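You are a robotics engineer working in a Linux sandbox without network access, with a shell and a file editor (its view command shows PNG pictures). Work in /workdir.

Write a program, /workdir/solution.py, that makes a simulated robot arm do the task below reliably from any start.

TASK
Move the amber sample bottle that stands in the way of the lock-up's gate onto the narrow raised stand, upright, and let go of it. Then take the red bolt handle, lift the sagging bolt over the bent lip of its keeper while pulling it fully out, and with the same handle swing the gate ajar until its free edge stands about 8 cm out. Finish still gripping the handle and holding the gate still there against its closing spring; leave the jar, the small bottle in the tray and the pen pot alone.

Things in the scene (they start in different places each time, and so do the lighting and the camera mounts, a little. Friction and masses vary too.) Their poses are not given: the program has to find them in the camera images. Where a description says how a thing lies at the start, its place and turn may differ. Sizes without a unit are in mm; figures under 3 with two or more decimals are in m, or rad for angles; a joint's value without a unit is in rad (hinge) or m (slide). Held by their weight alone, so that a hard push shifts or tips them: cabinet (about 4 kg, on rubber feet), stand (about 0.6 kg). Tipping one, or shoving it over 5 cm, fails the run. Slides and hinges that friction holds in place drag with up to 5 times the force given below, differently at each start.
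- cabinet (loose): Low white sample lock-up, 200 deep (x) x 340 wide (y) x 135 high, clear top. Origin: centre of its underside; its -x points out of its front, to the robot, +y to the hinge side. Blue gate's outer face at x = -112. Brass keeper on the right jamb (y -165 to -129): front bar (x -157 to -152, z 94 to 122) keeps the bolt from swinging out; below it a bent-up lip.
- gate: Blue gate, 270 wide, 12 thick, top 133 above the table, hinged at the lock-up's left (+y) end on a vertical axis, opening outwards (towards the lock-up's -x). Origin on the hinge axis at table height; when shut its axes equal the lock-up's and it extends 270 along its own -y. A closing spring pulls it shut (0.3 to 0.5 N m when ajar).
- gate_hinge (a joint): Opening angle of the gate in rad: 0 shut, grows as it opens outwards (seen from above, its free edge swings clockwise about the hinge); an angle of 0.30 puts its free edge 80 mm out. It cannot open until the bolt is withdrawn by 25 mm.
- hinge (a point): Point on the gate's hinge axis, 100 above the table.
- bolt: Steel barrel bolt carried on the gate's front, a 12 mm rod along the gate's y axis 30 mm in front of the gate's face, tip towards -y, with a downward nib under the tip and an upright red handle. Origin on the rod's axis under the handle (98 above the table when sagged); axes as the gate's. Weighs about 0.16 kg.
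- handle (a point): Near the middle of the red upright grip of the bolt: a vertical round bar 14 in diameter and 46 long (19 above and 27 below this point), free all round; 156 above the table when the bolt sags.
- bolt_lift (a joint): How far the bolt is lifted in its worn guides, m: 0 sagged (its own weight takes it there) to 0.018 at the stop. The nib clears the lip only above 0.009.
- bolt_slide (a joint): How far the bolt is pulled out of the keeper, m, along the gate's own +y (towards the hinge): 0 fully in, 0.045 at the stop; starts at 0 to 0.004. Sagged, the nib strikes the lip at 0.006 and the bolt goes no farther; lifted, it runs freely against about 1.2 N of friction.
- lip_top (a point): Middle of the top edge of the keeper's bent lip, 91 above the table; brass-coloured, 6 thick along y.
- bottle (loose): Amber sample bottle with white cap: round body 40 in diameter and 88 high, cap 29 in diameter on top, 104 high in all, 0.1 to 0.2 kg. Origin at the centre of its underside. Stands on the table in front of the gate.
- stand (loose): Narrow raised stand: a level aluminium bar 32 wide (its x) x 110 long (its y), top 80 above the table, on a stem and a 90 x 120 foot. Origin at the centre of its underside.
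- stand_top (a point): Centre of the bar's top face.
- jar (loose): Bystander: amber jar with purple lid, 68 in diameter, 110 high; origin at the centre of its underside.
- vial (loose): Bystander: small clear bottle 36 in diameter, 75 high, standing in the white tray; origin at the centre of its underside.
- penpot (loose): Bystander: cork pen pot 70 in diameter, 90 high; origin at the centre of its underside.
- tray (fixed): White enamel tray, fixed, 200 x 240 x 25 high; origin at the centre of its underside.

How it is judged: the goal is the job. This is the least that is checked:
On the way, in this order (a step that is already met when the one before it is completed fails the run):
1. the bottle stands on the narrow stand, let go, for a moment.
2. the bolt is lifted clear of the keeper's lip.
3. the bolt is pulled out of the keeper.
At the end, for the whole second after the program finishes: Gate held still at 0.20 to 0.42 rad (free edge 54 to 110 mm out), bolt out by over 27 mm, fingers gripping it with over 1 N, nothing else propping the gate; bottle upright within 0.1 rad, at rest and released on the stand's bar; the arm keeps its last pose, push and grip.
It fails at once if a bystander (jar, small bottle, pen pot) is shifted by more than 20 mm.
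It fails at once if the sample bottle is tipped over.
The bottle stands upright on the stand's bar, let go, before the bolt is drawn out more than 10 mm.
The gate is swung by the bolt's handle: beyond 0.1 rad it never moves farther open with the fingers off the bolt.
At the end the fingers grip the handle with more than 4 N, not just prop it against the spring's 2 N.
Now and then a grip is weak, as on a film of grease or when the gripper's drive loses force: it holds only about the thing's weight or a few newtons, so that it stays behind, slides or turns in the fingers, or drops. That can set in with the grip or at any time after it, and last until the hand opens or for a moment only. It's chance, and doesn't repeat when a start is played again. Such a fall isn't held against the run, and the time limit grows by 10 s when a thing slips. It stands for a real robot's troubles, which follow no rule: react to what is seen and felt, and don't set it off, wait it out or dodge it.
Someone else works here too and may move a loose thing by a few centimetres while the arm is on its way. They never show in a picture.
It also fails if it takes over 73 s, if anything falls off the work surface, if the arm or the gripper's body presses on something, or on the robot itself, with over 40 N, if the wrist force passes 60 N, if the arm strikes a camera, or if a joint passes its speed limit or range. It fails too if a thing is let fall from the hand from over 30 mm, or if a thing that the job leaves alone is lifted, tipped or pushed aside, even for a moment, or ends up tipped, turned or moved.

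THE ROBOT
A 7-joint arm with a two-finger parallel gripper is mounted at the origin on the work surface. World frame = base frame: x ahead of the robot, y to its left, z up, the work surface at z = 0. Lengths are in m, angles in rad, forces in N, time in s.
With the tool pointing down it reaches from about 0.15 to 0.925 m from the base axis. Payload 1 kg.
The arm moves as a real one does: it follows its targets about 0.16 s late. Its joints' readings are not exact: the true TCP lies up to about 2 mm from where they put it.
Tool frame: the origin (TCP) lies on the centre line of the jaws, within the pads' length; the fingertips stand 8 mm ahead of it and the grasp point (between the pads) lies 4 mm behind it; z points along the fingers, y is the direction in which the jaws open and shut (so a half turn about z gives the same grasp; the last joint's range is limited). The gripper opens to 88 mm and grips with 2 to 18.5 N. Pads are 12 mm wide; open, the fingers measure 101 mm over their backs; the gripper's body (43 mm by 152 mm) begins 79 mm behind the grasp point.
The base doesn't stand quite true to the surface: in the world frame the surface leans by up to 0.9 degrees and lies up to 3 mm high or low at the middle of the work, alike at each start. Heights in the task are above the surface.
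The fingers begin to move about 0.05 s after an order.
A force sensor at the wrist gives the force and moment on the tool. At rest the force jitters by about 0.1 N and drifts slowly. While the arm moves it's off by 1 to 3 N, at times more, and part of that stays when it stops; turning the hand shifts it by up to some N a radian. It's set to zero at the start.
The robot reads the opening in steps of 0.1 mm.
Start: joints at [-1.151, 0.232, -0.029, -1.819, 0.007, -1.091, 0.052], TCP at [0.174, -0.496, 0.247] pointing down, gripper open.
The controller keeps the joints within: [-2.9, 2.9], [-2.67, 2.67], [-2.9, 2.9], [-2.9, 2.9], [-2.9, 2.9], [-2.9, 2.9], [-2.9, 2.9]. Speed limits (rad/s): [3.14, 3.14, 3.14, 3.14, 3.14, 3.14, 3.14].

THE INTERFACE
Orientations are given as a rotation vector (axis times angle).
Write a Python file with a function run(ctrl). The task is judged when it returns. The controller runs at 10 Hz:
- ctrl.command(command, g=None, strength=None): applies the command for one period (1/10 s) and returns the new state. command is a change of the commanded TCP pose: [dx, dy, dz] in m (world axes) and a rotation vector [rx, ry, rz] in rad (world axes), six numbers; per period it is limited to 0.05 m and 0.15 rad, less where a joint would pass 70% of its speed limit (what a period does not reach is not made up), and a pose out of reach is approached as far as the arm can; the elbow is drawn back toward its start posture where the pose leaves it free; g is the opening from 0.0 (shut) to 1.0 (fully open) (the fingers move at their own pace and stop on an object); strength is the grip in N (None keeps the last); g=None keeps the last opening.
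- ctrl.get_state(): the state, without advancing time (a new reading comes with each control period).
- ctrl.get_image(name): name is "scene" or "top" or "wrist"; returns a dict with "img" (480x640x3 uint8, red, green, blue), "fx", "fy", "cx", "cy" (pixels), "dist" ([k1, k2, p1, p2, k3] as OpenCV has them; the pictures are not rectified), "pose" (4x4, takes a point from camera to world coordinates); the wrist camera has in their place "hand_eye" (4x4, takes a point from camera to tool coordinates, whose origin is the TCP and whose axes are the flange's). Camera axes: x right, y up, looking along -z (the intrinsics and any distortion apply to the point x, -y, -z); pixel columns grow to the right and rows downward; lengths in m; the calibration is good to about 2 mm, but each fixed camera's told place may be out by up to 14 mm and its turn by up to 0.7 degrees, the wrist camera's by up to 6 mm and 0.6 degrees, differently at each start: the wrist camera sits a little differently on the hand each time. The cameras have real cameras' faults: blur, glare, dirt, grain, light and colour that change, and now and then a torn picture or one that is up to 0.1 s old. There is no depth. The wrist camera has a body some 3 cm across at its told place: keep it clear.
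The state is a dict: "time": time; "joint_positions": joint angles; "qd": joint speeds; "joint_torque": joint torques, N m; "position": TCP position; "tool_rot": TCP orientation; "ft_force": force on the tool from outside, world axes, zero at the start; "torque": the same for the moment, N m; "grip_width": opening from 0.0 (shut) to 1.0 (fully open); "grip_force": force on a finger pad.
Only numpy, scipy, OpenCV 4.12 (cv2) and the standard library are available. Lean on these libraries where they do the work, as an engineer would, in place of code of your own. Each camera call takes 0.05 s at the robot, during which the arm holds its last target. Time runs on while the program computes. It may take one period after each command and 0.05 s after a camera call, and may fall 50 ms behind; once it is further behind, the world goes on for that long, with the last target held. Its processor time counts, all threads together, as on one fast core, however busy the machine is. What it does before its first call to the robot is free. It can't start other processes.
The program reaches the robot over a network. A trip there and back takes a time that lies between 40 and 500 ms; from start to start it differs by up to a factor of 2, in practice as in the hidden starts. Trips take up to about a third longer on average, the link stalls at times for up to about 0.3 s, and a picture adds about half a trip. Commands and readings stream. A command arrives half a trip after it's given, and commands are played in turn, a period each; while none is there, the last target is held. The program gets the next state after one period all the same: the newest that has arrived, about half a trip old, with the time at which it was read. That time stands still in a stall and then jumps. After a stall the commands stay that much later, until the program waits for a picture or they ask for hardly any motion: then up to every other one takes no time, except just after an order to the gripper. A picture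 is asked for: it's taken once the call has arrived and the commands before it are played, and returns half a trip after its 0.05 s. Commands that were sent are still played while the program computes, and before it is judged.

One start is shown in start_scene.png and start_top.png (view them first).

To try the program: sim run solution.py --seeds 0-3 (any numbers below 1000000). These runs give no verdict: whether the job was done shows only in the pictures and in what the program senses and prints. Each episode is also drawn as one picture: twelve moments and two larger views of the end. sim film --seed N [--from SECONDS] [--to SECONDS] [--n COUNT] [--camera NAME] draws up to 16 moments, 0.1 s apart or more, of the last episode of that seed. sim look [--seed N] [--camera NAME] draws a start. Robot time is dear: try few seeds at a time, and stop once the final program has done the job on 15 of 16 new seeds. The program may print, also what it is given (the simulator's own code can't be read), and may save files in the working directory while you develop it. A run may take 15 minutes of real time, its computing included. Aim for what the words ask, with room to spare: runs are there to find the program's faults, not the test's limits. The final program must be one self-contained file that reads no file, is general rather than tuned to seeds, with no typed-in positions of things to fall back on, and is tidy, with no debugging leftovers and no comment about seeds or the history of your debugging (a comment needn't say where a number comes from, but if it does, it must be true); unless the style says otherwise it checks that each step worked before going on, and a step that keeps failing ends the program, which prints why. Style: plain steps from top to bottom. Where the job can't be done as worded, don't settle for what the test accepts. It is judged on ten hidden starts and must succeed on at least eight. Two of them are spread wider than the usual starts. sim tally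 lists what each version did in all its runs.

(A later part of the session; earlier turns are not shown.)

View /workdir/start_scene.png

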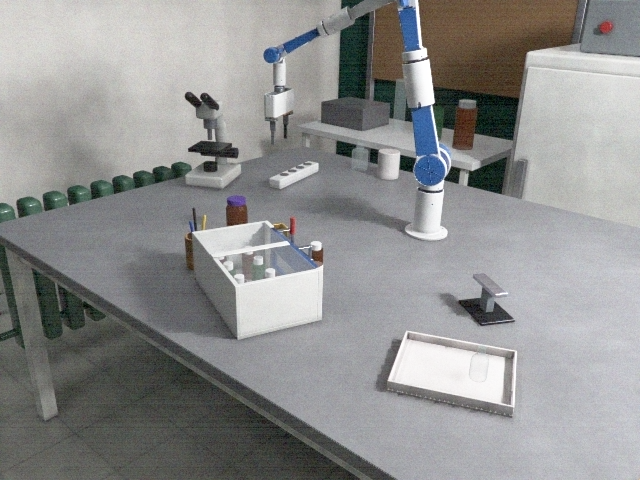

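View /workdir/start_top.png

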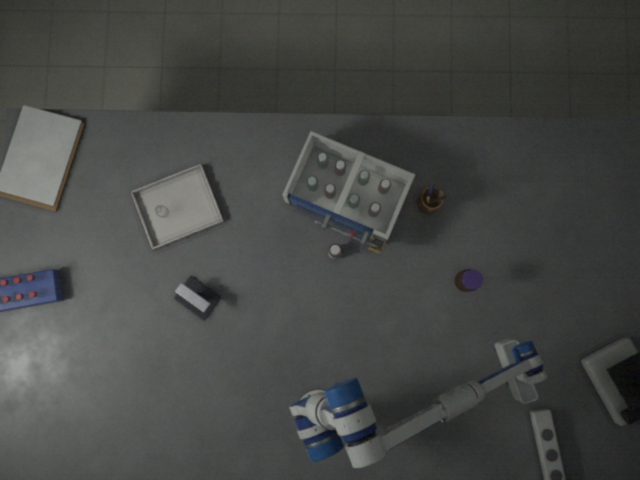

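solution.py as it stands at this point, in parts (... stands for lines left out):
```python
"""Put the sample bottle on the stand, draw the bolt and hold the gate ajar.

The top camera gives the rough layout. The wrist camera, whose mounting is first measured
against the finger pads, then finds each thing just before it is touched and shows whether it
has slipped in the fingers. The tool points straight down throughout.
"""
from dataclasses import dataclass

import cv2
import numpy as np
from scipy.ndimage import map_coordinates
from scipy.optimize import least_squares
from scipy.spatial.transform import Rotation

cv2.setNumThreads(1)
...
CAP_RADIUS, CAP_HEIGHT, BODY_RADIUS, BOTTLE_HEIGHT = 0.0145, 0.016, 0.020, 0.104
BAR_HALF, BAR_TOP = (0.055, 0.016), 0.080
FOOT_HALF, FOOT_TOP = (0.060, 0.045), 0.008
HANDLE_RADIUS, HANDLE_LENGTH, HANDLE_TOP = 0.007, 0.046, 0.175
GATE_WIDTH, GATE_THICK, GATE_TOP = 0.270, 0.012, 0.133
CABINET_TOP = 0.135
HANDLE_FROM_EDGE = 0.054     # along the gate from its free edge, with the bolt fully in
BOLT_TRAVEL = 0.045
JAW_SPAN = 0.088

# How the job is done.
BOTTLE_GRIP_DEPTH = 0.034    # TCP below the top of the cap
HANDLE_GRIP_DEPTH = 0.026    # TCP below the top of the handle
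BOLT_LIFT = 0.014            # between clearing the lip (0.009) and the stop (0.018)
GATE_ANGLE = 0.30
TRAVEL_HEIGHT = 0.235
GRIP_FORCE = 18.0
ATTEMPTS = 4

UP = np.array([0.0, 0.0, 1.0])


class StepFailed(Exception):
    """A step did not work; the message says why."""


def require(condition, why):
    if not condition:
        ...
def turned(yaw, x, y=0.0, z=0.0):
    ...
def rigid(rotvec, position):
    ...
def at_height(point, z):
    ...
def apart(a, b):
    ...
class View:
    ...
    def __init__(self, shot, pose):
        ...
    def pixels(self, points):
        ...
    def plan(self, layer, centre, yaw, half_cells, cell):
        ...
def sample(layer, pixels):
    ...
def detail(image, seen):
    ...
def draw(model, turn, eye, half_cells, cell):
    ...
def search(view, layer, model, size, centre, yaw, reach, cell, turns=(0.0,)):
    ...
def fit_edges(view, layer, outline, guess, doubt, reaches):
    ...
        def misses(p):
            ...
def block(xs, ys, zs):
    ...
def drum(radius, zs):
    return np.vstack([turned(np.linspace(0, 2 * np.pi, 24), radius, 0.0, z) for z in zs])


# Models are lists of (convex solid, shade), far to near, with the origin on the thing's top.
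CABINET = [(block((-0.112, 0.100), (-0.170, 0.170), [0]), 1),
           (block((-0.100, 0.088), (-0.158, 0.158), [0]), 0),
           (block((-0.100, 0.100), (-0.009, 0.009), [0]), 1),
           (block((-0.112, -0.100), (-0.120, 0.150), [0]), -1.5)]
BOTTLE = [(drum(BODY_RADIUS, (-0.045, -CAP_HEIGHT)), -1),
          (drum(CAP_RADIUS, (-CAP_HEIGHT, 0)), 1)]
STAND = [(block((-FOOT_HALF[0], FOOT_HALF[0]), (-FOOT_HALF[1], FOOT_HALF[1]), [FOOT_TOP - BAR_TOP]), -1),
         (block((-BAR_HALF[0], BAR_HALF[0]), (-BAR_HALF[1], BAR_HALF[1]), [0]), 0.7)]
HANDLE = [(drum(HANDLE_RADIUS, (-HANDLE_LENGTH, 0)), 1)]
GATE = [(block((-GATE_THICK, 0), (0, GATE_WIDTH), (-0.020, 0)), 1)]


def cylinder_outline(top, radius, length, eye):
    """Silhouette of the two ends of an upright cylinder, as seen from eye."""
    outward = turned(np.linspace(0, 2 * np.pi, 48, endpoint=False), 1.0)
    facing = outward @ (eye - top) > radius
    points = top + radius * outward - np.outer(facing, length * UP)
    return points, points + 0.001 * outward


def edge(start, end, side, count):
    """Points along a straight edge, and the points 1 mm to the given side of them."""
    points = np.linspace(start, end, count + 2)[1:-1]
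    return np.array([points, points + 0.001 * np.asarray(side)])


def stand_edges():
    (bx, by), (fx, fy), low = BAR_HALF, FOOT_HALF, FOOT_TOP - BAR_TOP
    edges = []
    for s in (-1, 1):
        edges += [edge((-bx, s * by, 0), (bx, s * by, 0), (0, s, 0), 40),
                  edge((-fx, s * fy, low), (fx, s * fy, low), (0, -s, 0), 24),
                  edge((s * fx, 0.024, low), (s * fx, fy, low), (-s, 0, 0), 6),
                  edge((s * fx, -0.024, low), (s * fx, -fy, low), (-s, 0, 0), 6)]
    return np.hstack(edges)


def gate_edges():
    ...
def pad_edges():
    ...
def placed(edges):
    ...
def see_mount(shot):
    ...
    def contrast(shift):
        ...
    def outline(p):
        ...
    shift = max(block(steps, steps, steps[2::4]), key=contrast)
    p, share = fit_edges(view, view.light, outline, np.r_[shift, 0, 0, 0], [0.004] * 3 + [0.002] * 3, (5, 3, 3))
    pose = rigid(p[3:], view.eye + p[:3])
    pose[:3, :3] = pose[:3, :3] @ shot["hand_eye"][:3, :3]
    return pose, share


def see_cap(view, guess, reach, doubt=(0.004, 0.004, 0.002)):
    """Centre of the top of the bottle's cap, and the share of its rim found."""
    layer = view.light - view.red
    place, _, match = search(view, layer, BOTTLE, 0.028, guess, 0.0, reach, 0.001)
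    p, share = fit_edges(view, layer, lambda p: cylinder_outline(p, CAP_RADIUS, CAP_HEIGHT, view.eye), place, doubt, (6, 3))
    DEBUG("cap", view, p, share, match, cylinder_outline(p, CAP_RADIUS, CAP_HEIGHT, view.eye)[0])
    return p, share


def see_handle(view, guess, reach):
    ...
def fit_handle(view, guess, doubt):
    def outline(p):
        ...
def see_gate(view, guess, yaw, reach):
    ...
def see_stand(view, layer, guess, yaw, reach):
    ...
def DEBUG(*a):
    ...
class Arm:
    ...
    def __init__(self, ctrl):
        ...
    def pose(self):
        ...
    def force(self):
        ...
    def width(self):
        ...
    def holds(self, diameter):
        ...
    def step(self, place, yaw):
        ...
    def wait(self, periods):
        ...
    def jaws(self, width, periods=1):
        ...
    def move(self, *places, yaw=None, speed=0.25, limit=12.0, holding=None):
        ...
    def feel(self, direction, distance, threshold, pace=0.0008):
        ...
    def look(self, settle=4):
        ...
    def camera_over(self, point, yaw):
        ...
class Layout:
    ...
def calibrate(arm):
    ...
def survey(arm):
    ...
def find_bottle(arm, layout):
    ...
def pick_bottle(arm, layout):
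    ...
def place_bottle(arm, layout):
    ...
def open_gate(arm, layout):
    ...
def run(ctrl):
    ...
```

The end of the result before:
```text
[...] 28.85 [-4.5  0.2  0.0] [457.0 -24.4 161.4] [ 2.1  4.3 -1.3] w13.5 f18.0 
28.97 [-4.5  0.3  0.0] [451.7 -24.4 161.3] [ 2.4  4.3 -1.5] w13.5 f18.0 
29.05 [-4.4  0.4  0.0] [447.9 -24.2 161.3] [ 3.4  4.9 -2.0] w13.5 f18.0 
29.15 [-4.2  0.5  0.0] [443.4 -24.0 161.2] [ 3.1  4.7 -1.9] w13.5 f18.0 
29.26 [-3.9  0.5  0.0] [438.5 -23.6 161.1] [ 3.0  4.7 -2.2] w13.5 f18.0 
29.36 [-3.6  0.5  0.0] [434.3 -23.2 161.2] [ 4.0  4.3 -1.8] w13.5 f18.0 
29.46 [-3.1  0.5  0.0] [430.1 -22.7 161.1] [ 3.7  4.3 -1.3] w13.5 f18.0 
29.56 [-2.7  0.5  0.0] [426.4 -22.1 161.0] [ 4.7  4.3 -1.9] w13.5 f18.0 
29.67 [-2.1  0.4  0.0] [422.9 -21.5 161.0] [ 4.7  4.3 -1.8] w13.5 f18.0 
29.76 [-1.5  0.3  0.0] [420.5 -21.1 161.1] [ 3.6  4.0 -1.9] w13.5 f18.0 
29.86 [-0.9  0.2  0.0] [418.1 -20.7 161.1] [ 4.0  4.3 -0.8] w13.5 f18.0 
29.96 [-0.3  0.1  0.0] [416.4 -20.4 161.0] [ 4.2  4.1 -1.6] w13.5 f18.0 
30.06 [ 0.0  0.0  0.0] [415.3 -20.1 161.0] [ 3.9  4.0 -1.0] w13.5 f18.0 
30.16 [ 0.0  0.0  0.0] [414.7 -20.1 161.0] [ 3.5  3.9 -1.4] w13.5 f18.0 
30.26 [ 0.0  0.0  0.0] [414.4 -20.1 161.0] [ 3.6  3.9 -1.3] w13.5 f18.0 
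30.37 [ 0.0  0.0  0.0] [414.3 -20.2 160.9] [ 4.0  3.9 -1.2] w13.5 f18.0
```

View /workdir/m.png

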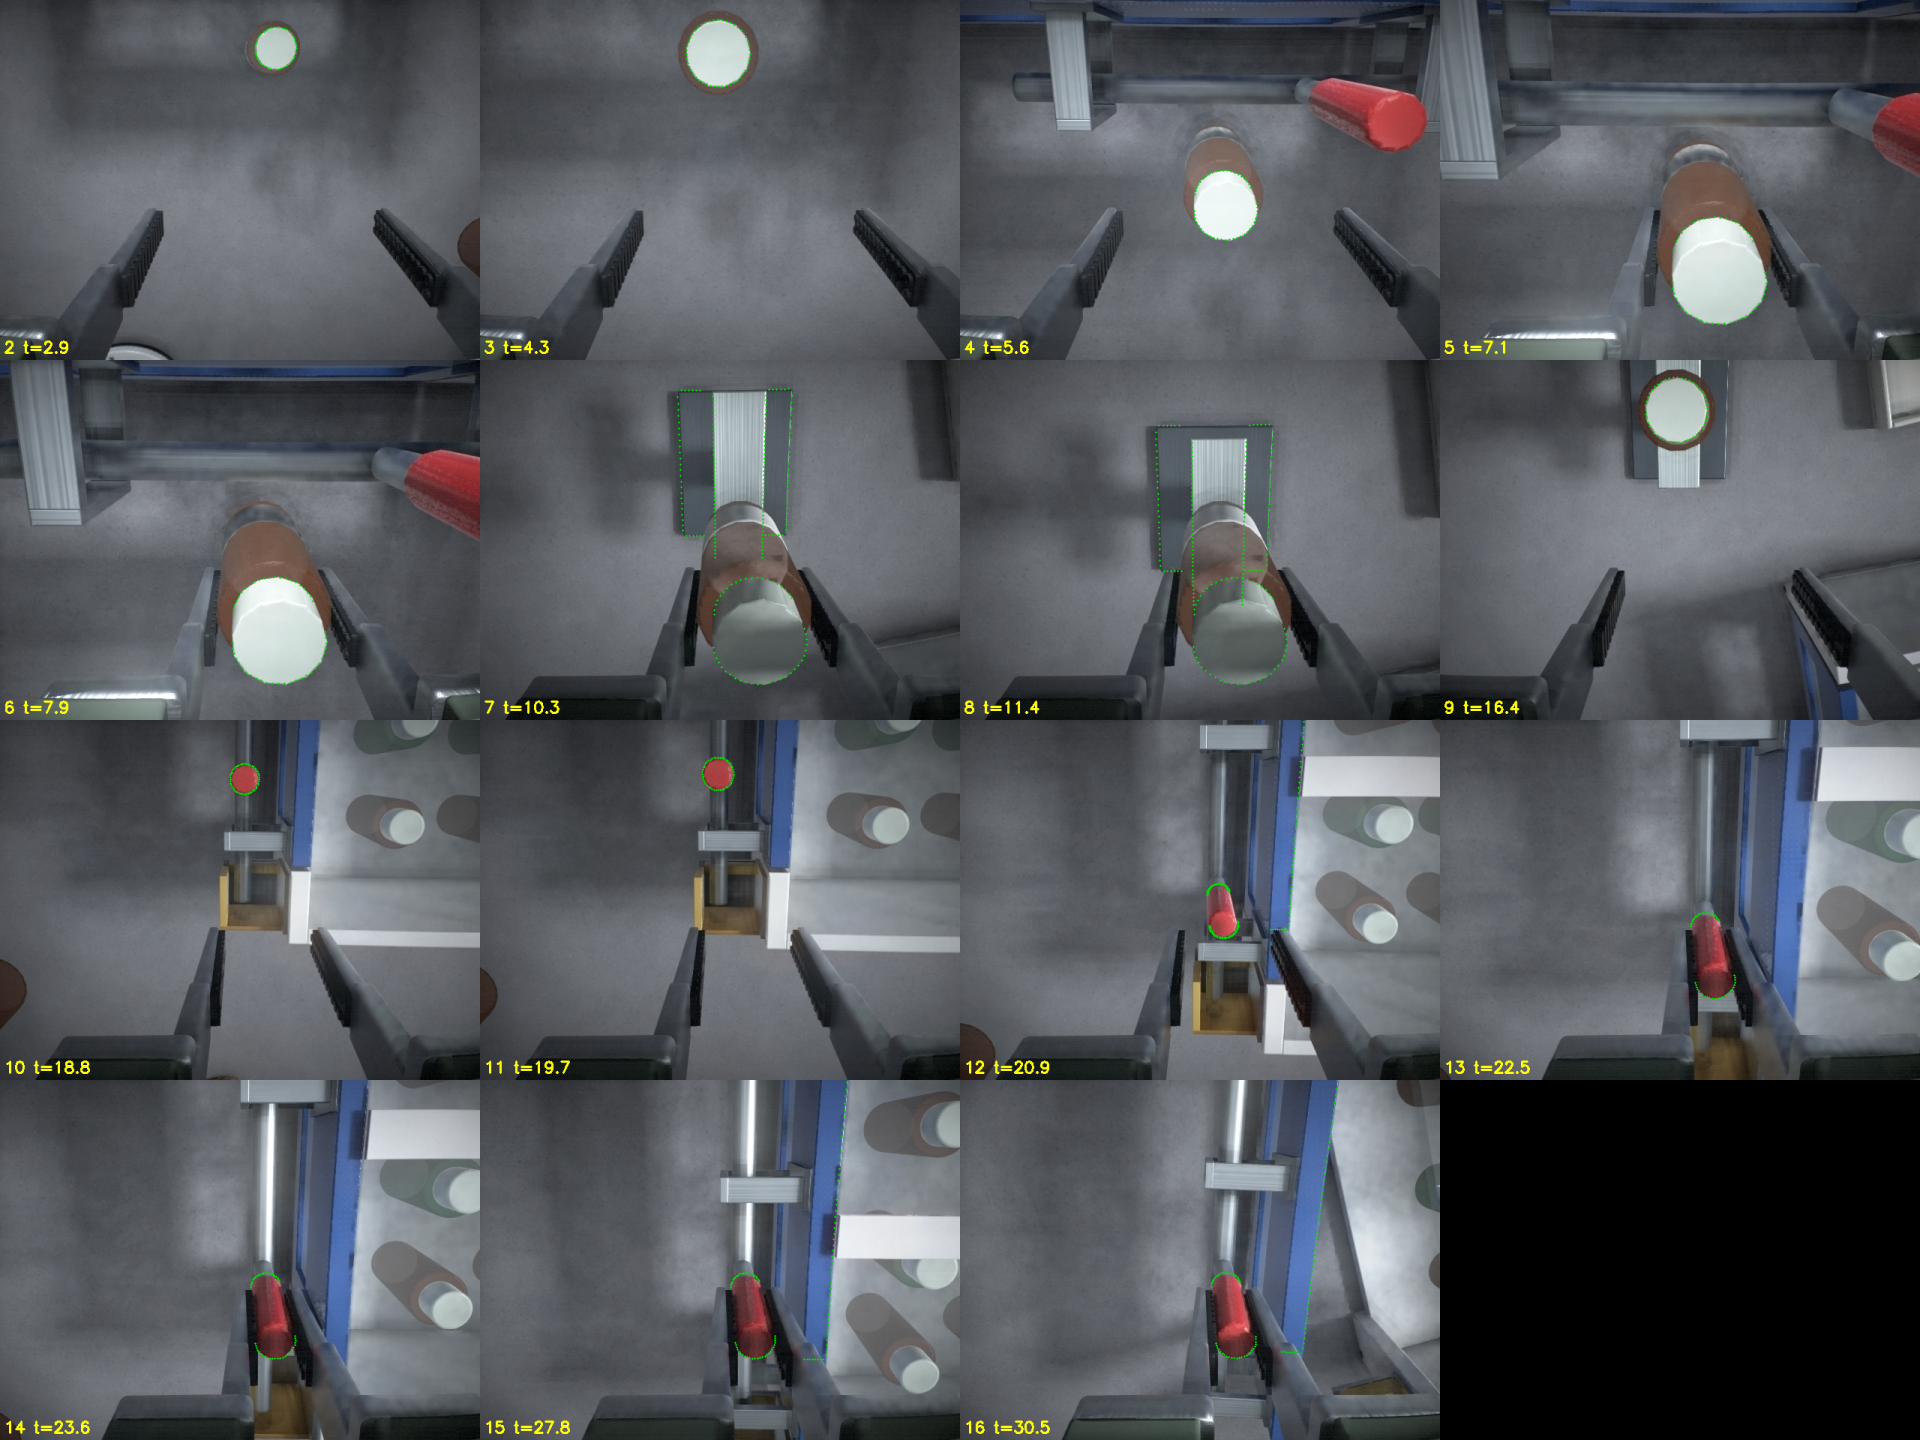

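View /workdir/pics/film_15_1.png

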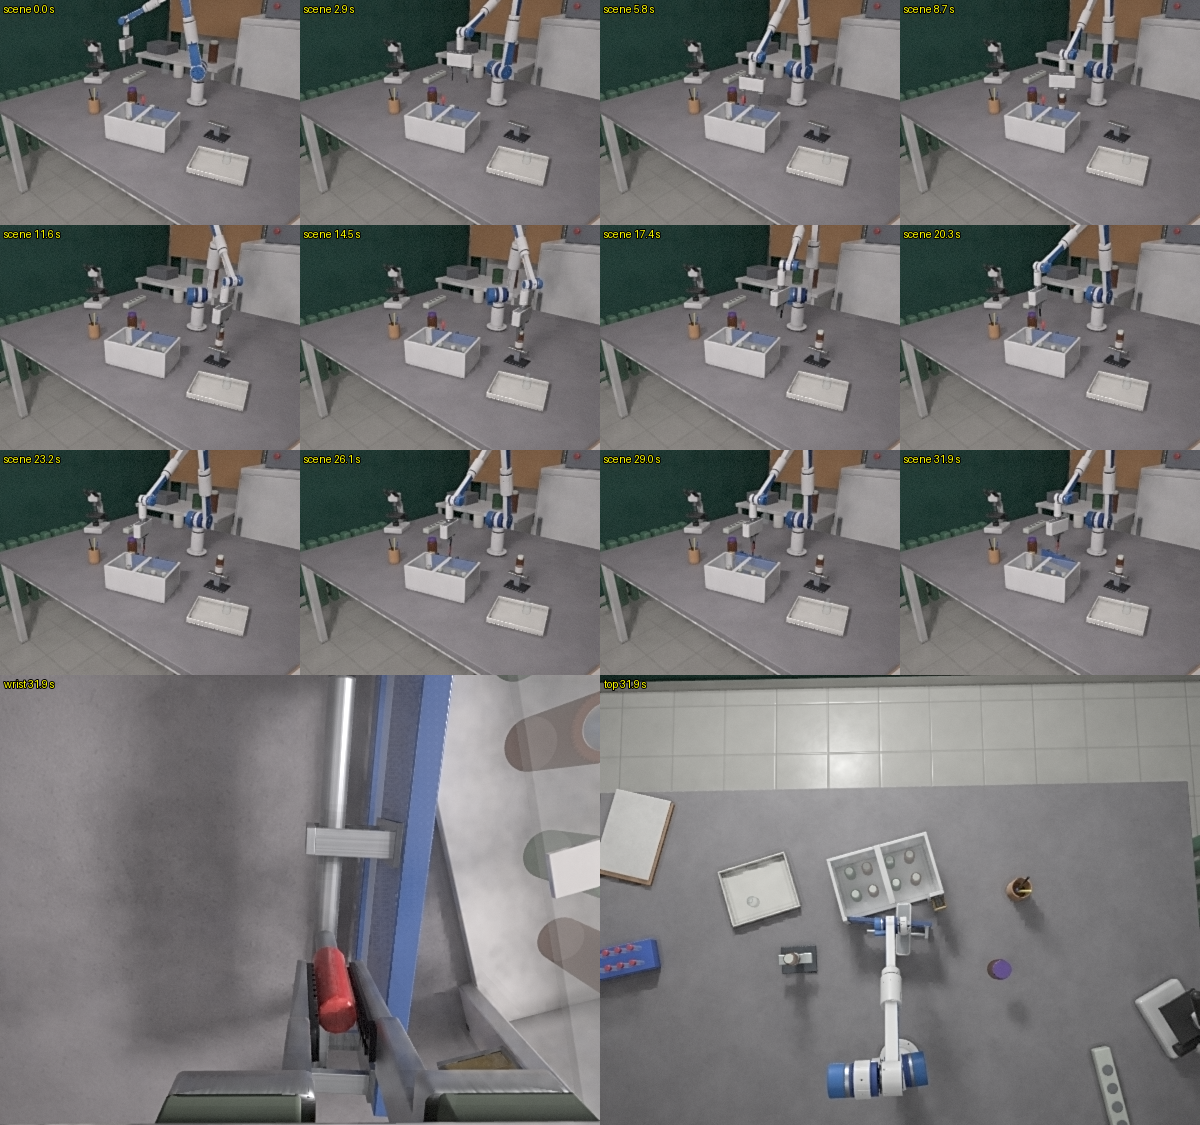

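```bash
cd /workdir; python3 - <<'E'
s=open('solution.py').read()
head=s[:s.index('def see_cap(')]
head=head.replace('''BOTTLE = [(drum(BODY_RADIUS, (-0.045, -CAP_HEIGHT)), -1),
          (drum(CAP_RADIUS, (-CAP_HEIGHT, 0)), 1)]
''','').replace('''HANDLE = [(drum(HANDLE_RADIUS, (-HANDLE_LENGTH, 0)), 1)]
''','').replace('''GATE = [(block((-GATE_THICK, 0), (0, GATE_WIDTH), (-0.020, 0)), 1)]
''','''GATE = [(block((-GATE_THICK, 0), (0, GATE_WIDTH), (-0.020, 0)), 1)]


@dataclass
class Round:
    """A thing that is found by the upright cylinder at its top."""
    name: str
    radius: float
    length: float
    below: list          # solids under the cylinder
    layer: Callable      # the layer of a view in which the cylinder stands out

    @property
    def model(self):
        return self.below + [(drum(self.radius, (-self.length, 0)), 1)]


BOTTLE = Round("bottle", CAP_RADIUS - BEVEL, CAP_HEIGHT, [(drum(BODY_RADIUS, (-0.045, -CAP_HEIGHT)), -1)],
               lambda view: view.light - view.red)
HANDLE = Round("handle", HANDLE_RADIUS - BEVEL, HANDLE_LENGTH - 3 * BEVEL, [], lambda view: view.red)
''').replace('from dataclasses import dataclass\n','from dataclasses import dataclass\nfrom typing import Callable\n')
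head=head.replace('JAW_SPAN = 0.088\n','JAW_SPAN = 0.088\nBEVEL = 0.0003               # rounded edges make things look this much smaller\n')
head=head.replace('TRAVEL_HEIGHT = 0.235\n','TRAVEL_HEIGHT = 0.235\nCARRY_CLEARANCE = 0.030      # of the bottle over the bar\nSTAND_ZONE = 0.12            # no free table to put the bottle on within this of the stand\nSLIP = 0.003                 # a thing that shifts this far in the fingers has slipped\n')
head=head.replace('''    (bx, by), (fx, fy), low = BAR_HALF, FOOT_HALF, FOOT_TOP - BAR_TOP
''','''    (bx, by), (fx, fy), low = np.subtract(BAR_HALF, BEVEL), FOOT_HALF, FOOT_TOP - BAR_TOP
''')
head=head.replace('''UP = np.array([0.0, 0.0, 1.0])
''','''UP = np.array([0.0, 0.0, 1.0])
FIXED = 2e-5                 # the doubt of a fit's parameter that is not to change
''')
rest='''def fit_round(view, thing, guess, doubt):
    return fit_edges(view, thing.layer(view), lambda p: cylinder_outline(p, thing.radius, thing.length, view.eye),
                     guess, doubt, (8, 4, 3))


def see_top(view, thing, guess, yaw, reach):
    """Centre of a round thing's top, near guess and about as high: (place, share found)."""
    place, _, _ = search(view, thing.layer(view), thing.model, 0.028, guess, yaw, reach, 0.001)
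    return fit_round(view, thing, place, (0.004, 0.004, 0.0005))


def see_height(view, thing, guess, yaw, reach):
    """Height of a round thing's top that lies on the vertical through guess: (place, share found)."""
    place, _, _ = search(view, thing.layer(view), thing.model, 0.028, guess, yaw, reach, 0.001)
    on_axis = view.eye + (place - view.eye) * apart(guess, view.eye) / max(apart(place, view.eye), 0.01)
    return fit_round(view, thing, at_height(guess, on_axis[2]), (FIXED, 0.0002, 0.004))


def see_gate(view, guess, yaw, reach):
    """Inner top corner of the gate's free edge, the gate's yaw, and the share of its edge found."""
    place, yaw, _ = search(view, view.blue, GATE, 0.060, guess, yaw, reach, 0.002, np.arange(-0.3, 0.31, 0.04))
    p, share = fit_edges(view, view.blue, placed(gate_edges()), np.r_[place, yaw], (0.005, 0.005, FIXED, 0.05), (10, 5, 3))
    return p[:3], p[3], share


def see_stand(view, guess, yaw):
    """Centre of the bar's top, the yaw of its length, and the share of its edges found."""
    layer = view.light[:175]  # the rows that a bottle in the hand does not cover
    place, yaw, _ = search(view, layer, STAND, 0.070, guess, yaw, 0.07, 0.002, np.arange(-0.6, 0.61, 0.05))
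    p, share = fit_edges(view, layer, placed(stand_edges()), np.r_[place, yaw], (0.01, 0.01, 0.005, 0.05), (14, 6, 3))
    return p[:3], p[3], share


# ---------------------------------------------------------------- the arm

class Arm:
    """Moves the down-pointing tool and keeps its commanded place and yaw."""

    def __init__(self, ctrl):
        self.ctrl = ctrl
        self.state = ctrl.get_state()
        self.place = self.position()
        tool_x = self.pose()[:3, 0]
        self.yaw = np.arctan2(tool_x[1], tool_x[0])
        self.mount = None

    def position(self):
        return np.array(self.state["position"])

    def pose(self):
        return rigid(self.state["tool_rot"], self.state["position"])

    def force(self):
        return np.array(self.state["ft_force"])

    def width(self):
        return self.state["grip_width"] * JAW_SPAN

    def require_grip(self, radius):
        require(abs(self.width() - 2 * radius) < 0.003, "the thing is not between the pads")
        require(self.state["grip_force"] > GRIP_FORCE / 2, "the grip is weak")

    def step(self, place, yaw):
        shift = place - self.place
        shift *= 0.05 / max(np.linalg.norm(shift), 0.05)
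        self.state = self.ctrl.command(np.r_[shift, 0, 0, yaw - self.yaw])
        self.place, self.yaw = self.place + shift, yaw

    def wait(self, periods):
        for _ in range(periods):
            self.step(self.place, self.yaw)

    def jaws(self, width, periods):
        self.state = self.ctrl.command(np.zeros(6), g=width / JAW_SPAN, strength=GRIP_FORCE)
        self.wait(periods - 1)

    def move(self, *places, yaw=None, speed=0.25, check=lambda: None):
        """Go smoothly through places at the given mean speed, calling check every period."""
        path = np.vstack([self.place, *places])
        lengths = np.r_[0, np.cumsum(np.linalg.norm(np.diff(path, axis=0), axis=1) + 1e-9)]
        start, turn = self.yaw, 0.0 if yaw is None else yaw - self.yaw
        seconds = max(lengths[-1] / speed, np.sqrt(6 * lengths[-1]), abs(turn) / 0.8)
        before = self.force()
        for t in np.linspace(0, np.pi, int(np.ceil(seconds * 10)) + 1)[1:]:
            done = (1 - np.cos(t)) / 2
            self.step(np.array([np.interp(done * lengths[-1], lengths, axis) for axis in path.T]), start + done * turn)
            if np.linalg.norm(self.force() - before) > BUMP_FORCE:
                self.step(self.position(), self.yaw)
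                self.wait(4)
                raise StepFailed("the hand met something in its way")
            check()

    def feel(self, direction, distance):
        """Creep along direction until something pushes back, then ease off; tell if something did."""
        self.wait(3)
        before, pace = self.force(), 0.0008
        steps = int(distance / pace)
        for k in range(steps + 4):
            self.step(self.place + direction * pace * (k < steps), self.yaw)
            if (before - self.force()) @ direction > TOUCH_FORCE:
                self.step(self.place + direction * ((self.position() - self.place) @ direction), self.yaw)
                return True
        return False

    def look(self, settle=4):
        """A wrist picture, taken once the arm has come to rest."""
        self.wait(settle)
        shot = self.ctrl.get_image("wrist")
        self.state = self.ctrl.get_state()
        if self.state["grip_width"] > 0.95:
            self.place = self.position()  # an open hand is free: it is where it was sent
        return View(shot, self.pose() @ self.mount)

    def rise(self):
        """Open the hand a little, go straight up clear of everything, and open it fully."""
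        self.jaws(min(self.width() + 0.025, JAW_SPAN), 4)
        self.move(at_height(self.place, max(self.place[2], TRAVEL_HEIGHT)), speed=0.15)
        self.jaws(JAW_SPAN, 1)

    def camera_over(self, point):
        """The TCP place that puts the wrist camera straight above point."""
        return point - turned(self.yaw, self.mount[0, 3], -self.mount[1, 3])


# ---------------------------------------------------------------- finding and holding things

@dataclass
class Layout:
    """Where things were last seen."""
    cabinet: np.ndarray
    cabinet_yaw: float
    cap: np.ndarray
    cap_yaw: float           # the hand's yaw for gripping the bottle
    bar: np.ndarray
    bar_yaw: float
    handle: np.ndarray
    table: float = 0.0       # height of the table in front of the lock-up
    aligned: bool = False    # whether the top camera's error has been taken out
    sagged_top: float = None


def calibrate(arm):
    """Measure how the wrist camera sits on the hand."""
    arm.mount, share = see_mount(arm.ctrl.get_image("wrist"))
    if share < 0.6:
        arm.move(arm.place * (0.92, 0.92, 1))  # to another background
        raise StepFailed("the wrist camera does not show the finger pads")


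def survey(arm):
    """Find the lock-up, the bottle and the stand in the top camera's picture."""
    shot = arm.ctrl.get_image("top")
    view = View(shot, shot["pose"])

    def find(name, layer, model, size, centre, reach, turns):
        place, yaw, _ = search(view, layer, model, size, centre, 0.0, reach, 0.004, np.radians(turns))
        place, yaw, match = search(view, layer, model, size, place, yaw, 0.025, 0.002, np.radians(np.arange(-5, 6)))
        require(match > 0.35, f"the top camera does not show the {name}")
        return place, yaw

    # The search covers the part of the table that lies ahead of the robot and within its reach.
    cabinet, yaw = find("lock-up", view.light - 0.6 * view.blue, CABINET, 0.21, np.array([0.6, 0, CABINET_TOP]),
                        (0.35, 0.55), np.arange(-80, 81, 4))
    bar, bar_yaw = find("stand", view.light, STAND, 0.09, np.array([0.45, 0, BAR_TOP]), (0.35, 0.7), np.arange(0, 180, 7.5))
    before_gate = at_height(cabinet + turned(yaw, -0.235), BOTTLE_HEIGHT)
    cap, _, match = search(view, view.light, BOTTLE.model, 0.03, before_gate, yaw, (0.065, 0.17), 0.002)
    require(match > 0.35, "the top camera does not show the bottle")

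    bearing = np.arctan2(bar[1], bar[0])
    bar_yaw = bearing + (bar_yaw - bearing + np.pi / 2) % np.pi - np.pi / 2  # the end that suits the wrist
    handle = at_height(cabinet + turned(yaw, -0.142, -0.120 + HANDLE_FROM_EDGE), HANDLE_TOP)
    return Layout(cabinet, yaw, cap, yaw, bar, bar_yaw, handle)


def look_down_on(arm, thing, guess):
    """The thing's top, from straight above, where an error in its height does not matter."""
    arm.move(at_height(arm.camera_over(guess), max(guess[2] + 0.04, arm.place[2] - 0.06)))
    top, share = see_top(arm.look(), thing, guess, arm.yaw, 0.05)
    require(share > 0.5, f"the {thing.name} is not in sight upright")
    return top


def find_top(arm, thing, guesses, yaw):
    """Find a round thing near one of the guesses, which differ only in height."""
    arm.move(at_height(guesses[0], TRAVEL_HEIGHT), yaw=yaw, speed=0.3)
    view = arm.look()
    top, share = max((see_top(view, thing, guess, yaw, 0.08) for guess in guesses), key=lambda seen: seen[1])
    require(share > 0.35, f"the {thing.name} is not in sight upright")
    return look_down_on(arm, thing, top)


def hover_over(arm, thing, top):
    """Bring the fingers just above the thing and measure its height from there: (top, view)."""
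    arm.move(at_height(top, arm.place[2]), top + 0.03 * UP)
    view = arm.look()
    seen, share = see_height(view, thing, top, arm.yaw, 0.015)
    require(share > 0.35 and abs(seen[2] - top[2]) < 0.015, f"the {thing.name} is no longer where it was")
    return at_height(top, seen[2]), view


def seen_in_hand(arm, view, thing, expected):
    """The held thing's top less the TCP, given what that was at the grip; None if it is not seen."""
    offset = turned(arm.yaw, *expected)
    top, share = see_height(view, thing, arm.position() + offset, arm.yaw, (0.025, 0.008))
    return np.array([*expected[:2], top[2] - arm.position()[2]]) if share > 0.25 else None


def grip(arm, thing, top, depth, radius):
    """Close on the thing at depth below its top; return where its top lies in the hand."""
    arm.move(top - depth * UP, speed=0.08)
    arm.wait(3)
    arm.jaws(0, 5)
    view = arm.look(1)
    arm.require_grip(radius)
    held = seen_in_hand(arm, view, thing, np.array([0, 0, depth]))
    require(held is not None and abs(held[2] - depth) < 0.007, f"the {thing.name} is not in the middle of the pads")
    return held


def require_no_slip(arm, thing, held, radius):
    """Check that the thing lies in the fingers as it did at the grip; a second picture confirms a doubt."""
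    for settle in (4, 1):
        view = arm.look(settle)
        arm.require_grip(radius)
        now = seen_in_hand(arm, view, thing, held)
        if now is not None and abs(now[2] - held[2]) < SLIP:
            return view
    raise StepFailed(f"the {thing.name} slipped in the fingers")


# ---------------------------------------------------------------- the bottle

def stands_on_bar(layout):
    along, across, up = turned(-layout.bar_yaw, *(layout.cap - layout.bar))
    return abs(along) < BAR_HALF[0] - 0.015 and abs(across) < BAR_HALF[1] / 2 and abs(up - BOTTLE_HEIGHT) < 0.02


def find_bottle(arm, layout):
    heights = [layout.table + BOTTLE_HEIGHT]
    if apart(layout.cap, layout.bar) < STAND_ZONE:
        heights.append(layout.bar[2] + BOTTLE_HEIGHT)
    cap = find_top(arm, BOTTLE, [at_height(layout.cap, z) for z in heights], layout.cap_yaw)
    if not layout.aligned:
        error = at_height(cap - layout.cap, 0)
        layout.cabinet, layout.bar, layout.handle = layout.cabinet + error, layout.bar + error, layout.handle + error
        layout.aligned = True
    layout.cap = cap


def way_round_cabinet(layout, start, goal):
    """Places from start to goal that keep the bottle clear of the lock-up's front and corners."""
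    a, b = (turned(-layout.cabinet_yaw, *(p - layout.cabinet)) for p in (start, goal))
    if min(a[1], b[1]) > 0.22 or max(a[1], b[1]) < -0.22:
        return [start, goal]
    corners = [(-0.21, np.clip(y, -0.22, 0.22), z) for x, y, z in (a, b) if x > -0.21]
    return [start, *(layout.cabinet + turned(layout.cabinet_yaw, *corner) for corner in corners), goal]


def bottle_hang(arm, view, held):
    """How far the bottle's underside is below the TCP."""
    require(arm.width() > 0.02, "the bottle fell from the fingers")
    now = seen_in_hand(arm, view, BOTTLE, held)
    return BOTTLE_HEIGHT - (held if now is None else now)[2]


def carry_to_stand(arm, layout):
    """Carry the bottle over the bar and measure where the bar is; return the last view."""
    def check():
        if apart(arm.place, layout.bar) > STAND_ZONE:  # nearer, the bar is the best place for a loose bottle
            arm.require_grip(BODY_RADIUS)

    def viewpoint():
        return at_height(layout.bar + turned(layout.bar_yaw, -0.02), height)

    height = layout.bar[2] + CARRY_CLEARANCE + BOTTLE_HEIGHT - BOTTLE_GRIP_DEPTH
    arm.move(*way_round_cabinet(layout, at_height(arm.place, height), viewpoint()), yaw=layout.bar_yaw, speed=0.2, check=check)
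    for _ in range(ATTEMPTS):
        view = arm.look()
        require(arm.width() > 0.02, "the bottle fell from the fingers")
        bar, yaw, share = see_stand(view, layout.bar, layout.bar_yaw)
        if share > 0.55:
            as_expected = apart(bar, layout.bar) < 0.012 and abs(yaw - layout.bar_yaw) < 0.2
            layout.bar, layout.bar_yaw = bar, yaw
            if as_expected:
                return view
        else:
            height += 0.06  # for a wider view
        arm.move(viewpoint(), yaw=layout.bar_yaw)
    raise StepFailed("the stand is not in sight")


def set_down(arm, surface, hang):
    """Lower the bottle onto the surface point until it is felt to stand."""
    arm.move(at_height(surface, arm.place[2]), surface + (hang + 0.007) * UP, speed=0.15)
    arm.feel(-UP, 0.016)
    arm.wait(3)


def put_aside(arm, layout, held):
    """After a failure, stand the bottle on free table if it is still in the hand, and note where it is."""
    if arm.width() > 0.02 and apart(arm.place, layout.bar) < STAND_ZONE <= apart(layout.cap, layout.bar):
        arm.move(*way_round_cabinet(layout, arm.place, at_height(layout.cap, arm.place[2])), yaw=layout.cap_yaw, speed=0.2)
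    view = arm.look()
    if arm.width() > 0.02:
        below = layout.table if apart(arm.place, layout.bar) > STAND_ZONE else layout.cap[2] - BOTTLE_HEIGHT
        set_down(arm, at_height(arm.place, below), bottle_hang(arm, view, held))
    layout.cap, layout.cap_yaw = at_height(arm.place, layout.cap[2]), arm.yaw


def move_bottle(arm, layout):
    """Take the bottle from wherever it stands and leave it on the middle of the bar."""
    find_bottle(arm, layout)
    if stands_on_bar(layout):
        return
    layout.cap, _ = hover_over(arm, BOTTLE, layout.cap)
    if apart(layout.cap, layout.bar) > STAND_ZONE:
        layout.table = layout.cap[2] - BOTTLE_HEIGHT
    held = grip(arm, BOTTLE, layout.cap, BOTTLE_GRIP_DEPTH, BODY_RADIUS)
    try:
        arm.move(arm.place + 0.010 * UP)
        require_no_slip(arm, BOTTLE, held, BODY_RADIUS)
        view = carry_to_stand(arm, layout)
    except StepFailed:
        put_aside(arm, layout, held)
        raise
    layout.cap, layout.cap_yaw = layout.bar + BOTTLE_HEIGHT * UP, arm.yaw
    set_down(arm, layout.bar, bottle_hang(arm, view, held))
    arm.rise()
    layout.cap = look_down_on(arm, BOTTLE, layout.cap)
    require(stands_on_bar(layout), "the bottle does not stand squarely on the bar")


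# ---------------------------------------------------------------- the bolt and the gate

def draw_bolt(arm, layout, held, slide):
    """Lift the gripped bolt, which is already out by slide, and pull it to its stop."""
    def check():
        arm.require_grip(HANDLE_RADIUS)

    outwards = turned(layout.cabinet_yaw, 0, 1.0)
    start = arm.position()
    arm.move(arm.place + (layout.sagged_top + BOLT_LIFT - layout.handle[2]) * UP, speed=0.025, check=check)
    require_no_slip(arm, HANDLE, held, HANDLE_RADIUS)
    arm.move(arm.place + max(BOLT_TRAVEL - slide - 0.004, 0) * outwards, speed=0.025, check=check)
    at_stop = arm.feel(outwards, 0.014)
    require_no_slip(arm, HANDLE, held, HANDLE_RADIUS)
    slide += (arm.position() - start) @ outwards
    require(at_stop and slide > BOLT_TRAVEL - 0.006, f"the bolt is not at its stop, at {slide * 1000:.0f} mm out")


def swing(arm, hinge, angle, check=lambda: None):
    """Turn the hand about the hinge, opening the gate by angle."""
    arc = [hinge + turned(-a, *(arm.place - hinge)) for a in np.linspace(0, angle, 12)]
    arm.move(*arc, yaw=arm.yaw - angle, speed=0.03, check=check)


def open_gate(arm, layout):
    """Grip the handle, draw the bolt, swing the gate ajar and keep hold."""
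    guess = at_height(layout.handle, layout.sagged_top or layout.table + HANDLE_TOP)
    layout.handle = find_top(arm, HANDLE, [guess], layout.cabinet_yaw + np.pi / 2)
    layout.handle, view = hover_over(arm, HANDLE, layout.handle)
    layout.sagged_top = layout.sagged_top or layout.handle[2]

    guess = layout.handle + turned(layout.cabinet_yaw, 0.042, -HANDLE_FROM_EDGE - BOLT_TRAVEL / 2)
    guess[2] = layout.sagged_top - HANDLE_TOP + GATE_TOP
    corner, yaw, share = see_gate(view, guess, layout.cabinet_yaw, (0.015, 0.035))
    slide = turned(-yaw, *(layout.handle - corner))[1] - HANDLE_FROM_EDGE
    require(share > 0.5 and -0.006 < slide < BOLT_TRAVEL + 0.006, "the gate's free edge is not in sight")
    layout.cabinet_yaw = yaw
    hinge = corner + turned(yaw, -GATE_THICK / 2, GATE_WIDTH)

    # The jaws close across the gate, so that its spring presses on a pad's face.
    shut = yaw + np.pi / 2
    arm.jaws(0.036, 1)
    arm.move(arm.place, yaw=shut)
    held = grip(arm, HANDLE, layout.handle, HANDLE_GRIP_DEPTH, HANDLE_RADIUS)
    draw_bolt(arm, layout, held, slide)
    try:
        swing(arm, hinge, GATE_ANGLE, lambda: arm.require_grip(HANDLE_RADIUS))
        view = require_no_slip(arm, HANDLE, held, HANDLE_RADIUS)
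        _, ajar_yaw, share = see_gate(view, hinge + turned(-GATE_ANGLE, *(corner - hinge)), yaw - GATE_ANGLE, 0.015)
        require(share > 0.4 and abs(yaw - ajar_yaw - GATE_ANGLE) < 0.06, "the gate is not seen ajar")
        arm.wait(2)
        arm.require_grip(HANDLE_RADIUS)
    except StepFailed:
        if arm.width() > HANDLE_RADIUS:
            swing(arm, hinge, arm.yaw - shut)  # ease the gate shut before letting go
            arm.wait(3)
        raise
    print(f"Done: the bottle is on the stand and the gate is held {GATE_WIDTH * np.sin(yaw - ajar_yaw) * 1000:.0f} mm ajar.")


# ---------------------------------------------------------------- the job

def attempt(step, arm, *args):
    """Do a step; after a failure let go, rise clear and start it again, a few times."""
    for _ in range(ATTEMPTS):
        try:
            return step(arm, *args)
        except StepFailed as failure:
            why = f"{step.__name__}: {failure}"
            print(f"At {arm.state['time']:.1f} s, {why}")
            arm.rise()
    raise StepFailed(why)


def run(ctrl):
    arm = Arm(ctrl)
    try:
        attempt(calibrate, arm)
        layout = attempt(survey, arm)
        attempt(move_bottle, arm, layout)
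        attempt(open_gate, arm, layout)
    except StepFailed as failure:
        print(f"Gave up. {failure}")
'''
head=head.replace('GRIP_FORCE = 18.0\n','GRIP_FORCE, TOUCH_FORCE, BUMP_FORCE = 18.0, 4.0, 15.0\n')
open('solution.py','w').write(head+rest)
E
cat > tail.py <<'E'


# ---- development recorder
import pickle, zlib, traceback, sys
_run = run
_rec = dict(log=[], shots=[], notes=[])
def _t(): return _rec['log'][-1][1]['time'] if _rec['log'] else 0
_fit = fit_edges
def fit_edges(view, layer, outline, guess, doubt, reaches):
    p, share = _fit(view, layer, outline, guess, doubt, reaches)
    f = sys._getframe(1)
    if f.f_code.co_name == 'fit_round': f = f.f_back
    name = f.f_code.co_name + ' ' + getattr(f.f_locals.get('thing'), 'name', '')
    rel = ''
    if f.f_back.f_code.co_name == 'seen_in_hand': rel = 'in hand %.1f' % (1e3 * (p[2] - _rec['shots'][-1][2]['position'][2]))
    print(f"{_t():5.1f} {name:18s}", np.round(p * 1e3, 1), round(float(share), 2), rel)
    _rec['notes'].append((len(_rec['shots']) - 1, name, p, view.pixels(outline(p)[0])))
    return p, share
_feel = Arm.feel
def feel(self, d, dist):
    p = self.place.copy(); r = _feel(self, d, dist); print(f"{_t():5.1f} feel", r, round((self.position() - p) @ d * 1e3, 1), np.round(self.position() * 1e3, 1)); return r
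Arm.feel = feel
_db = draw_bolt
def draw_bolt(arm, layout, held, slide):
    p = arm.position(); _db(arm, layout, held, slide); d = turned(-layout.cabinet_yaw, *(arm.position() - p))
    print('slide0 %.1f end %.1f lift %.1f' % (slide * 1e3, (slide + d[1]) * 1e3, d[2] * 1e3))
class _C:
    def __init__(s, c): s.c = c
    def get_state(s): return s.c.get_state()
    def command(s, d, **k):
        st = s.c.command(d, **k); _rec['log'].append((np.array(d), st, k)); return st
    def get_image(s, n):
        im = s.c.get_image(n); _rec['shots'].append((n, im, s.c.get_state())); return im
def run(ctrl):
    np.set_printoptions(suppress=True, linewidth=200)
    try: _run(_C(ctrl))
    except Exception: print(traceback.format_exc())
    finally:
        top = [s for s in _rec['shots'] if s[0] == 'top'][0]
        f = 'd/r_%08x_%d.pkl' % (zlib.crc32(top[1]['pose'].tobytes()), len(_rec['log'])); print(f)
        pickle.dump(_rec, open(f, 'wb'))
E
cat solution.py tail.py > dev.py; sim run dev.py --seeds 0; sim run dev.py --seeds 9-10
```

```text
seed 0: ran (35.21 s, 0.33 s of it while the program computed)
  peaks (forces smoothed over 0.04 s; joint_speed as a share of its limit): {'wrist_N': 10.93, 'joint_speed': 0.49}
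  printed:
      0.0 see_mount          [ 3.  -2.7  1.8 -6.1  0.3  4.5] 0.94 
      2.8 see_top bottle     [ 501.9 -101.5  104. ] 0.58 
      4.2 see_top bottle     [ 500.3 -101.8  106.8] 0.67 
      5.6 see_height bottle  [ 500.3 -102.3   99.8] 0.46 
      7.6 see_height bottle  [ 500.6 -101.9   99.5] 0.5 in hand 33.7
      8.5 see_height bottle  [ 501.  -102.   109.3] 0.33 in hand 33.3
     12.0 see_stand          [359.7 363.1  78.  966.7] 0.79 
     12.0 see_height bottle  [353.5 350.8 213.3] 0.94 in hand 33.1
     15.1 feel True 11.8 [361.6 364.1 144.1]
     17.8 see_top bottle     [360.6 364.4 185.8] 1.0 
     20.2 see_top handle     [ 545.  -172.8  170.5] 1.0 
     21.5 see_top handle     [ 545.2 -172.3  170.1] 0.98 
     22.9 see_height handle  [ 545.2 -174.3  166.6] 0.96 
     22.9 see_gate           [ 586.2 -231.8  124.6  -29.8] 0.98 
     25.1 see_height handle  [ 545.1 -174.   169.3] 0.77 in hand 29.1
     26.4 see_height handle  [ 544.7 -173.5  183.9] 0.83 in hand 29.6
     30.5 feel True 5.5 [ 545.6 -130.1  155.3]
     30.9 see_height handle  [ 545.8 -131.4  184. ] 0.88 in hand 29.5
    slide0 4.3 end 46.6 lift 14.3
     33.3 see_height handle  [ 497.7 -113.   183.3] 0.9 in hand 28.8
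     33.3 see_gate           [ 511.5 -208.3  124.6 -322.8] 0.74 
    Done: the bottle is on the stand and the gate is held 78 mm ajar.
    d/r_2a01a364_301.pkl
seed 0 drawn, picture: /workdir/pics/film_16_0.png
1 run
seed 9: stopped at 73.00 s: out of time (73.0 s, 0.33 s of it while the program computed)
  peaks (forces smoothed over 0.04 s; joint_speed as a share of its limit): {'wrist_N': 9.96, 'joint_speed': 0.41}; upsets: ['stand was moved 22 mm at 10.9 s']
  printed:
      0.0 see_mount          [ 0.4 -2.7  2.   0.4 -4.1 -0.3] 0.81 
      3.1 see_top bottle     [469.1  13.8 101.9] 0.92 
      4.5 see_top bottle     [467.4  13.3 100.4] 1.0 
      6.0 see_height bottle  [467.4  13.1  98.8] 0.94 
      8.0 see_height bottle  [468.1  13.6  99.5] 0.46 in hand 34.6
      8.9 see_height bottle  [468.4  13.7 110.1] 0.5 in hand 34.9
     11.6 see_stand          [ 448.1  292.7   75.8 1027.7] 0.97 
     12.6 see_stand          [ 447.6  290.9   76.  1047.7] 1.0 
     12.6 see_height bottle  [438.1 274.8 214.4] 0.94 in hand 33.9
     15.4 feel True 8.3 [449.1 291.6 144.7]
     18.1 see_top bottle     [448.1 292.4 179.9] 1.0 
     20.1 see_top handle     [518.  -53.  169.6] 0.85 
     21.5 see_top handle     [517.4 -52.6 169.5] 1.0 
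     22.8 see_height handle  [517.4 -53.5 169.4] 0.81 
     22.8 see_gate           [ 561.8 -108.5  127.4   31.2] 1.0 
     24.9 see_height handle  [517.4 -54.2 169.3] 0.54 in hand 26.1
     26.1 see_height handle  [517.  -54.2 183. ] 0.62 in hand 26.0
     29.5 feel True 3.3 [515.7 -11.5 157.3]
     29.9 see_height handle  [515.7 -13.  183.4] 0.62 in hand 26.1
    slide0 3.2 end 44.7 lift 14.0
     32.3 see_height handle  [466.3   3.2 183.1] 0.79 in hand 25.8
     32.3 see_gate           [479.7 -96.9 127.4   3.6] 0.22 
    At 34.6 s, open_gate: the gate is not seen ajar
     36.7 see_top handle     [516.6 -11.3 169.5] 0.83 
     37.9 see_top handle     [515.9 -11.2 169.4] 0.96 
     39.2 see_height handle  [515.9 -11.3 171.6] 0.83 
     39.2 see_gate           [ 561.6 -108.3  127.4   29.7] 0.92 
     41.2 see_height handle  [515.9 -13.1 169.1] 0.56 in hand 23.5
     42.3 see_height handle  [515.5 -12.8 181.1] 0.54 in hand 24.0
     43.6 feel True -0.4 [515.4 -11.6 157.5]
     44.0 see_height handle  [515.4 -12.8 181.5] 0.54 in hand 23.9
    slide0 44.4 end 44.5 lift 12.0
     46.4 see_height handle  [465.9   3.3 180.7] 0.79 in hand 23.4
     46.4 see_gate           [479.2 -96.7 127.4   0.2] 0.13 
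    At 48.7 s, open_gate: the gate is not seen ajar
     50.4 see_top handle     [516.4 -12.  169.1] 0.92 
     51.7 see_top handle     [516. -11. 169.] 0.96 
     53.0 see_height handle  [516.  -11.2 171.6] 0.9 
     53.0 see_gate           [ 561.6 -108.4  127.4   29.9] 0.92 
     55.0 see_height handle  [515.9 -12.9 169.6] 0.54 in hand 24.0
     56.1 see_height handle  [515.6 -12.9 181. ] 0.56 in hand 23.9
     57.4 feel True -0.4 [515.5 -11.4 157.6]
     57.8 see_height handle  [515.6 -12.8 181.6] 0.54 in hand 23.9
    slide0 44.7 end 44.8 lift 12.0
     60.2 see_height handle  [466.1   3.3 180.8] 0.81 in hand 23.4
     60.2 see_gate           [480.9 -79.6 127.4 -12.6] 0.19 
    At 62.5 s, open_gate: the gate is not seen ajar
     64.2 see_top handle     [516.4 -12.1 168.9] 0.92 
     65.5 see_top handle     [516.  -10.9 168.9] 0.98 
     66.9 see_height handle  [516.  -11.4 171.5] 0.9 
     66.9 see_gate           [ 561.6 -108.5  127.4   29.9] 0.94 
     68.9 see_height handle  [515.9 -13.  169.4] 0.58 in hand 24.0
     70.0 see_height handle  [515.6 -12.9 181.2] 0.52 in hand 24.1
     71.4 feel True -0.4 [515.5 -11.3 157.5]
     71.8 see_height handle  [515.6 -12.8 181.6] 0.56 in hand 24.1
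    slide0 45.0 end 45.1 lift 12.1
    d/r_8c263885_647.pkl
seed 10: stopped at 73.00 s: out of time (73.0 s, 0.33 s of it while the program computed)
  peaks (forces smoothed over 0.04 s; joint_speed as a share of its limit): {'wrist_N': 11.09, 'joint_speed': 0.24}
  printed:
      0.0 see_mount          [ 3.3  3.  -2.8 -3.7 -0.9  2.6] 0.88 
      2.7 see_top bottle     [ 502.5 -138.5  101.3] 0.81 
      4.2 see_top bottle     [ 501.3 -138.9  101.5] 0.96 
      5.5 see_height bottle  [ 501.3 -138.8   98.7] 1.0 
      7.8 see_height bottle  [ 501.2 -139.1   98.8] 0.9 in hand 34.4
      8.6 see_height bottle  [ 501.7 -139.2  109.1] 0.94 in hand 34.5
     12.0 see_stand          [ 436.9  302.6   76.  1376.8] 0.97 
     12.0 see_height bottle  [435.  285.5 214.2] 0.94 in hand 34.2
     14.8 feel True 8.9 [438.6 303.3 144. ]
     17.5 see_top bottle     [436.1 305.  180.5] 0.94 
     19.7 see_top handle     [ 537.2 -176.1  169.8] 0.96 
     21.0 see_top handle     [ 537.4 -175.7  169.5] 1.0 
     22.2 see_height handle  [ 537.3 -175.5  172.3] 0.81 
     22.2 see_gate           [ 539.3 -242.7  130.3 -641.2] 1.0 
     24.1 see_height handle  [ 537.5 -176.2  170.9] 0.81 in hand 24.6
     25.3 see_height handle  [ 537.1 -176.1  185. ] 0.81 in hand 24.6
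     29.4 feel True 1.5 [ 563.4 -140.2  159.7]
     29.8 see_height handle  [ 564.2 -140.   185.2] 0.67 in hand 24.6
    slide0 -1.5 end 43.5 lift 14.3
     32.2 see_height handle  [535.5 -96.4 186. ] 0.79 in hand 24.7
     32.2 see_gate           [ 495.8 -190.9  130.3 -711.4] 0.13 
    At 34.5 s, open_gate: the gate is not seen ajar
     36.7 see_top handle     [ 564.1 -139.   172.4] 0.98 
     37.7 see_top handle     [ 564.  -139.5  170.7] 1.0 
     39.0 see_height handle  [ 564.  -139.6  171.7] 0.88 
     39.0 see_gate           [ 539.9 -241.2  130.3 -645.1] 1.0 
     41.0 see_height handle  [ 563.9 -140.3  170.7] 0.9 in hand 25.0
     42.2 see_height handle  [ 563.5 -140.   184.9] 0.98 in hand 25.0
     43.4 feel True -0.4 [ 563.6 -139.7  160.2]
     43.8 see_height handle  [ 563.8 -140.2  185.1] 0.9 in hand 25.1
    slide0 41.7 end 41.7 lift 14.3
     46.2 see_height handle  [534.7 -95.3 185.4] 0.83 in hand 25.1
     46.2 see_gate           [ 495.1 -189.   130.3 -724.5] 0.14 
    At 48.4 s, open_gate: the gate is not seen ajar
     50.1 see_top handle     [ 563.9 -139.2  172. ] 0.92 
     51.5 see_top handle     [ 563.9 -139.7  171. ] 1.0 
     52.8 see_height handle  [ 563.9 -139.5  171. ] 0.96 
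     52.8 see_gate           [ 540.  -241.   130.3 -644.9] 1.0 
     54.8 see_height handle  [ 563.9 -140.4  170.5] 0.85 in hand 25.6
     56.1 see_height handle  [ 563.5 -140.2  185.5] 0.94 in hand 25.5
     57.3 feel True -0.3 [ 563.5 -139.8  160.3]
     57.7 see_height handle  [ 563.8 -140.3  185.6] 0.9 in hand 25.7
    slide0 41.3 end 41.3 lift 15.0
     60.0 see_height handle  [534.6 -95.4 186. ] 0.9 in hand 25.7
     60.0 see_gate           [ 494.7 -188.8  130.3 -723.9] 0.14 
    At 62.3 s, open_gate: the gate is not seen ajar
     64.0 see_top handle     [ 564.  -139.2  172. ] 0.92 
     65.3 see_top handle     [ 563.9 -139.6  170.7] 1.0 
     66.5 see_height handle  [ 563.9 -139.6  170.8] 0.92 
     66.5 see_gate           [ 540.1 -240.8  130.3 -645.3] 1.0 
     68.5 see_height handle  [ 563.9 -140.3  170.6] 0.88 in hand 25.7
     69.7 see_height handle  [ 563.5 -140.   185.7] 0.92 in hand 25.8
     70.9 feel True -0.3 [ 563.5 -139.7  160.2]
     71.3 see_height handle  [ 563.8 -140.2  185.8] 0.92 in hand 25.8
    slide0 41.2 end 41.2 lift 15.1
    d/r_a082c176_666.pkl
seed 9 drawn, picture: /workdir/pics/film_18_9.png
seed 10 drawn, picture: /workdir/pics/film_18_10.png
2 run
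```

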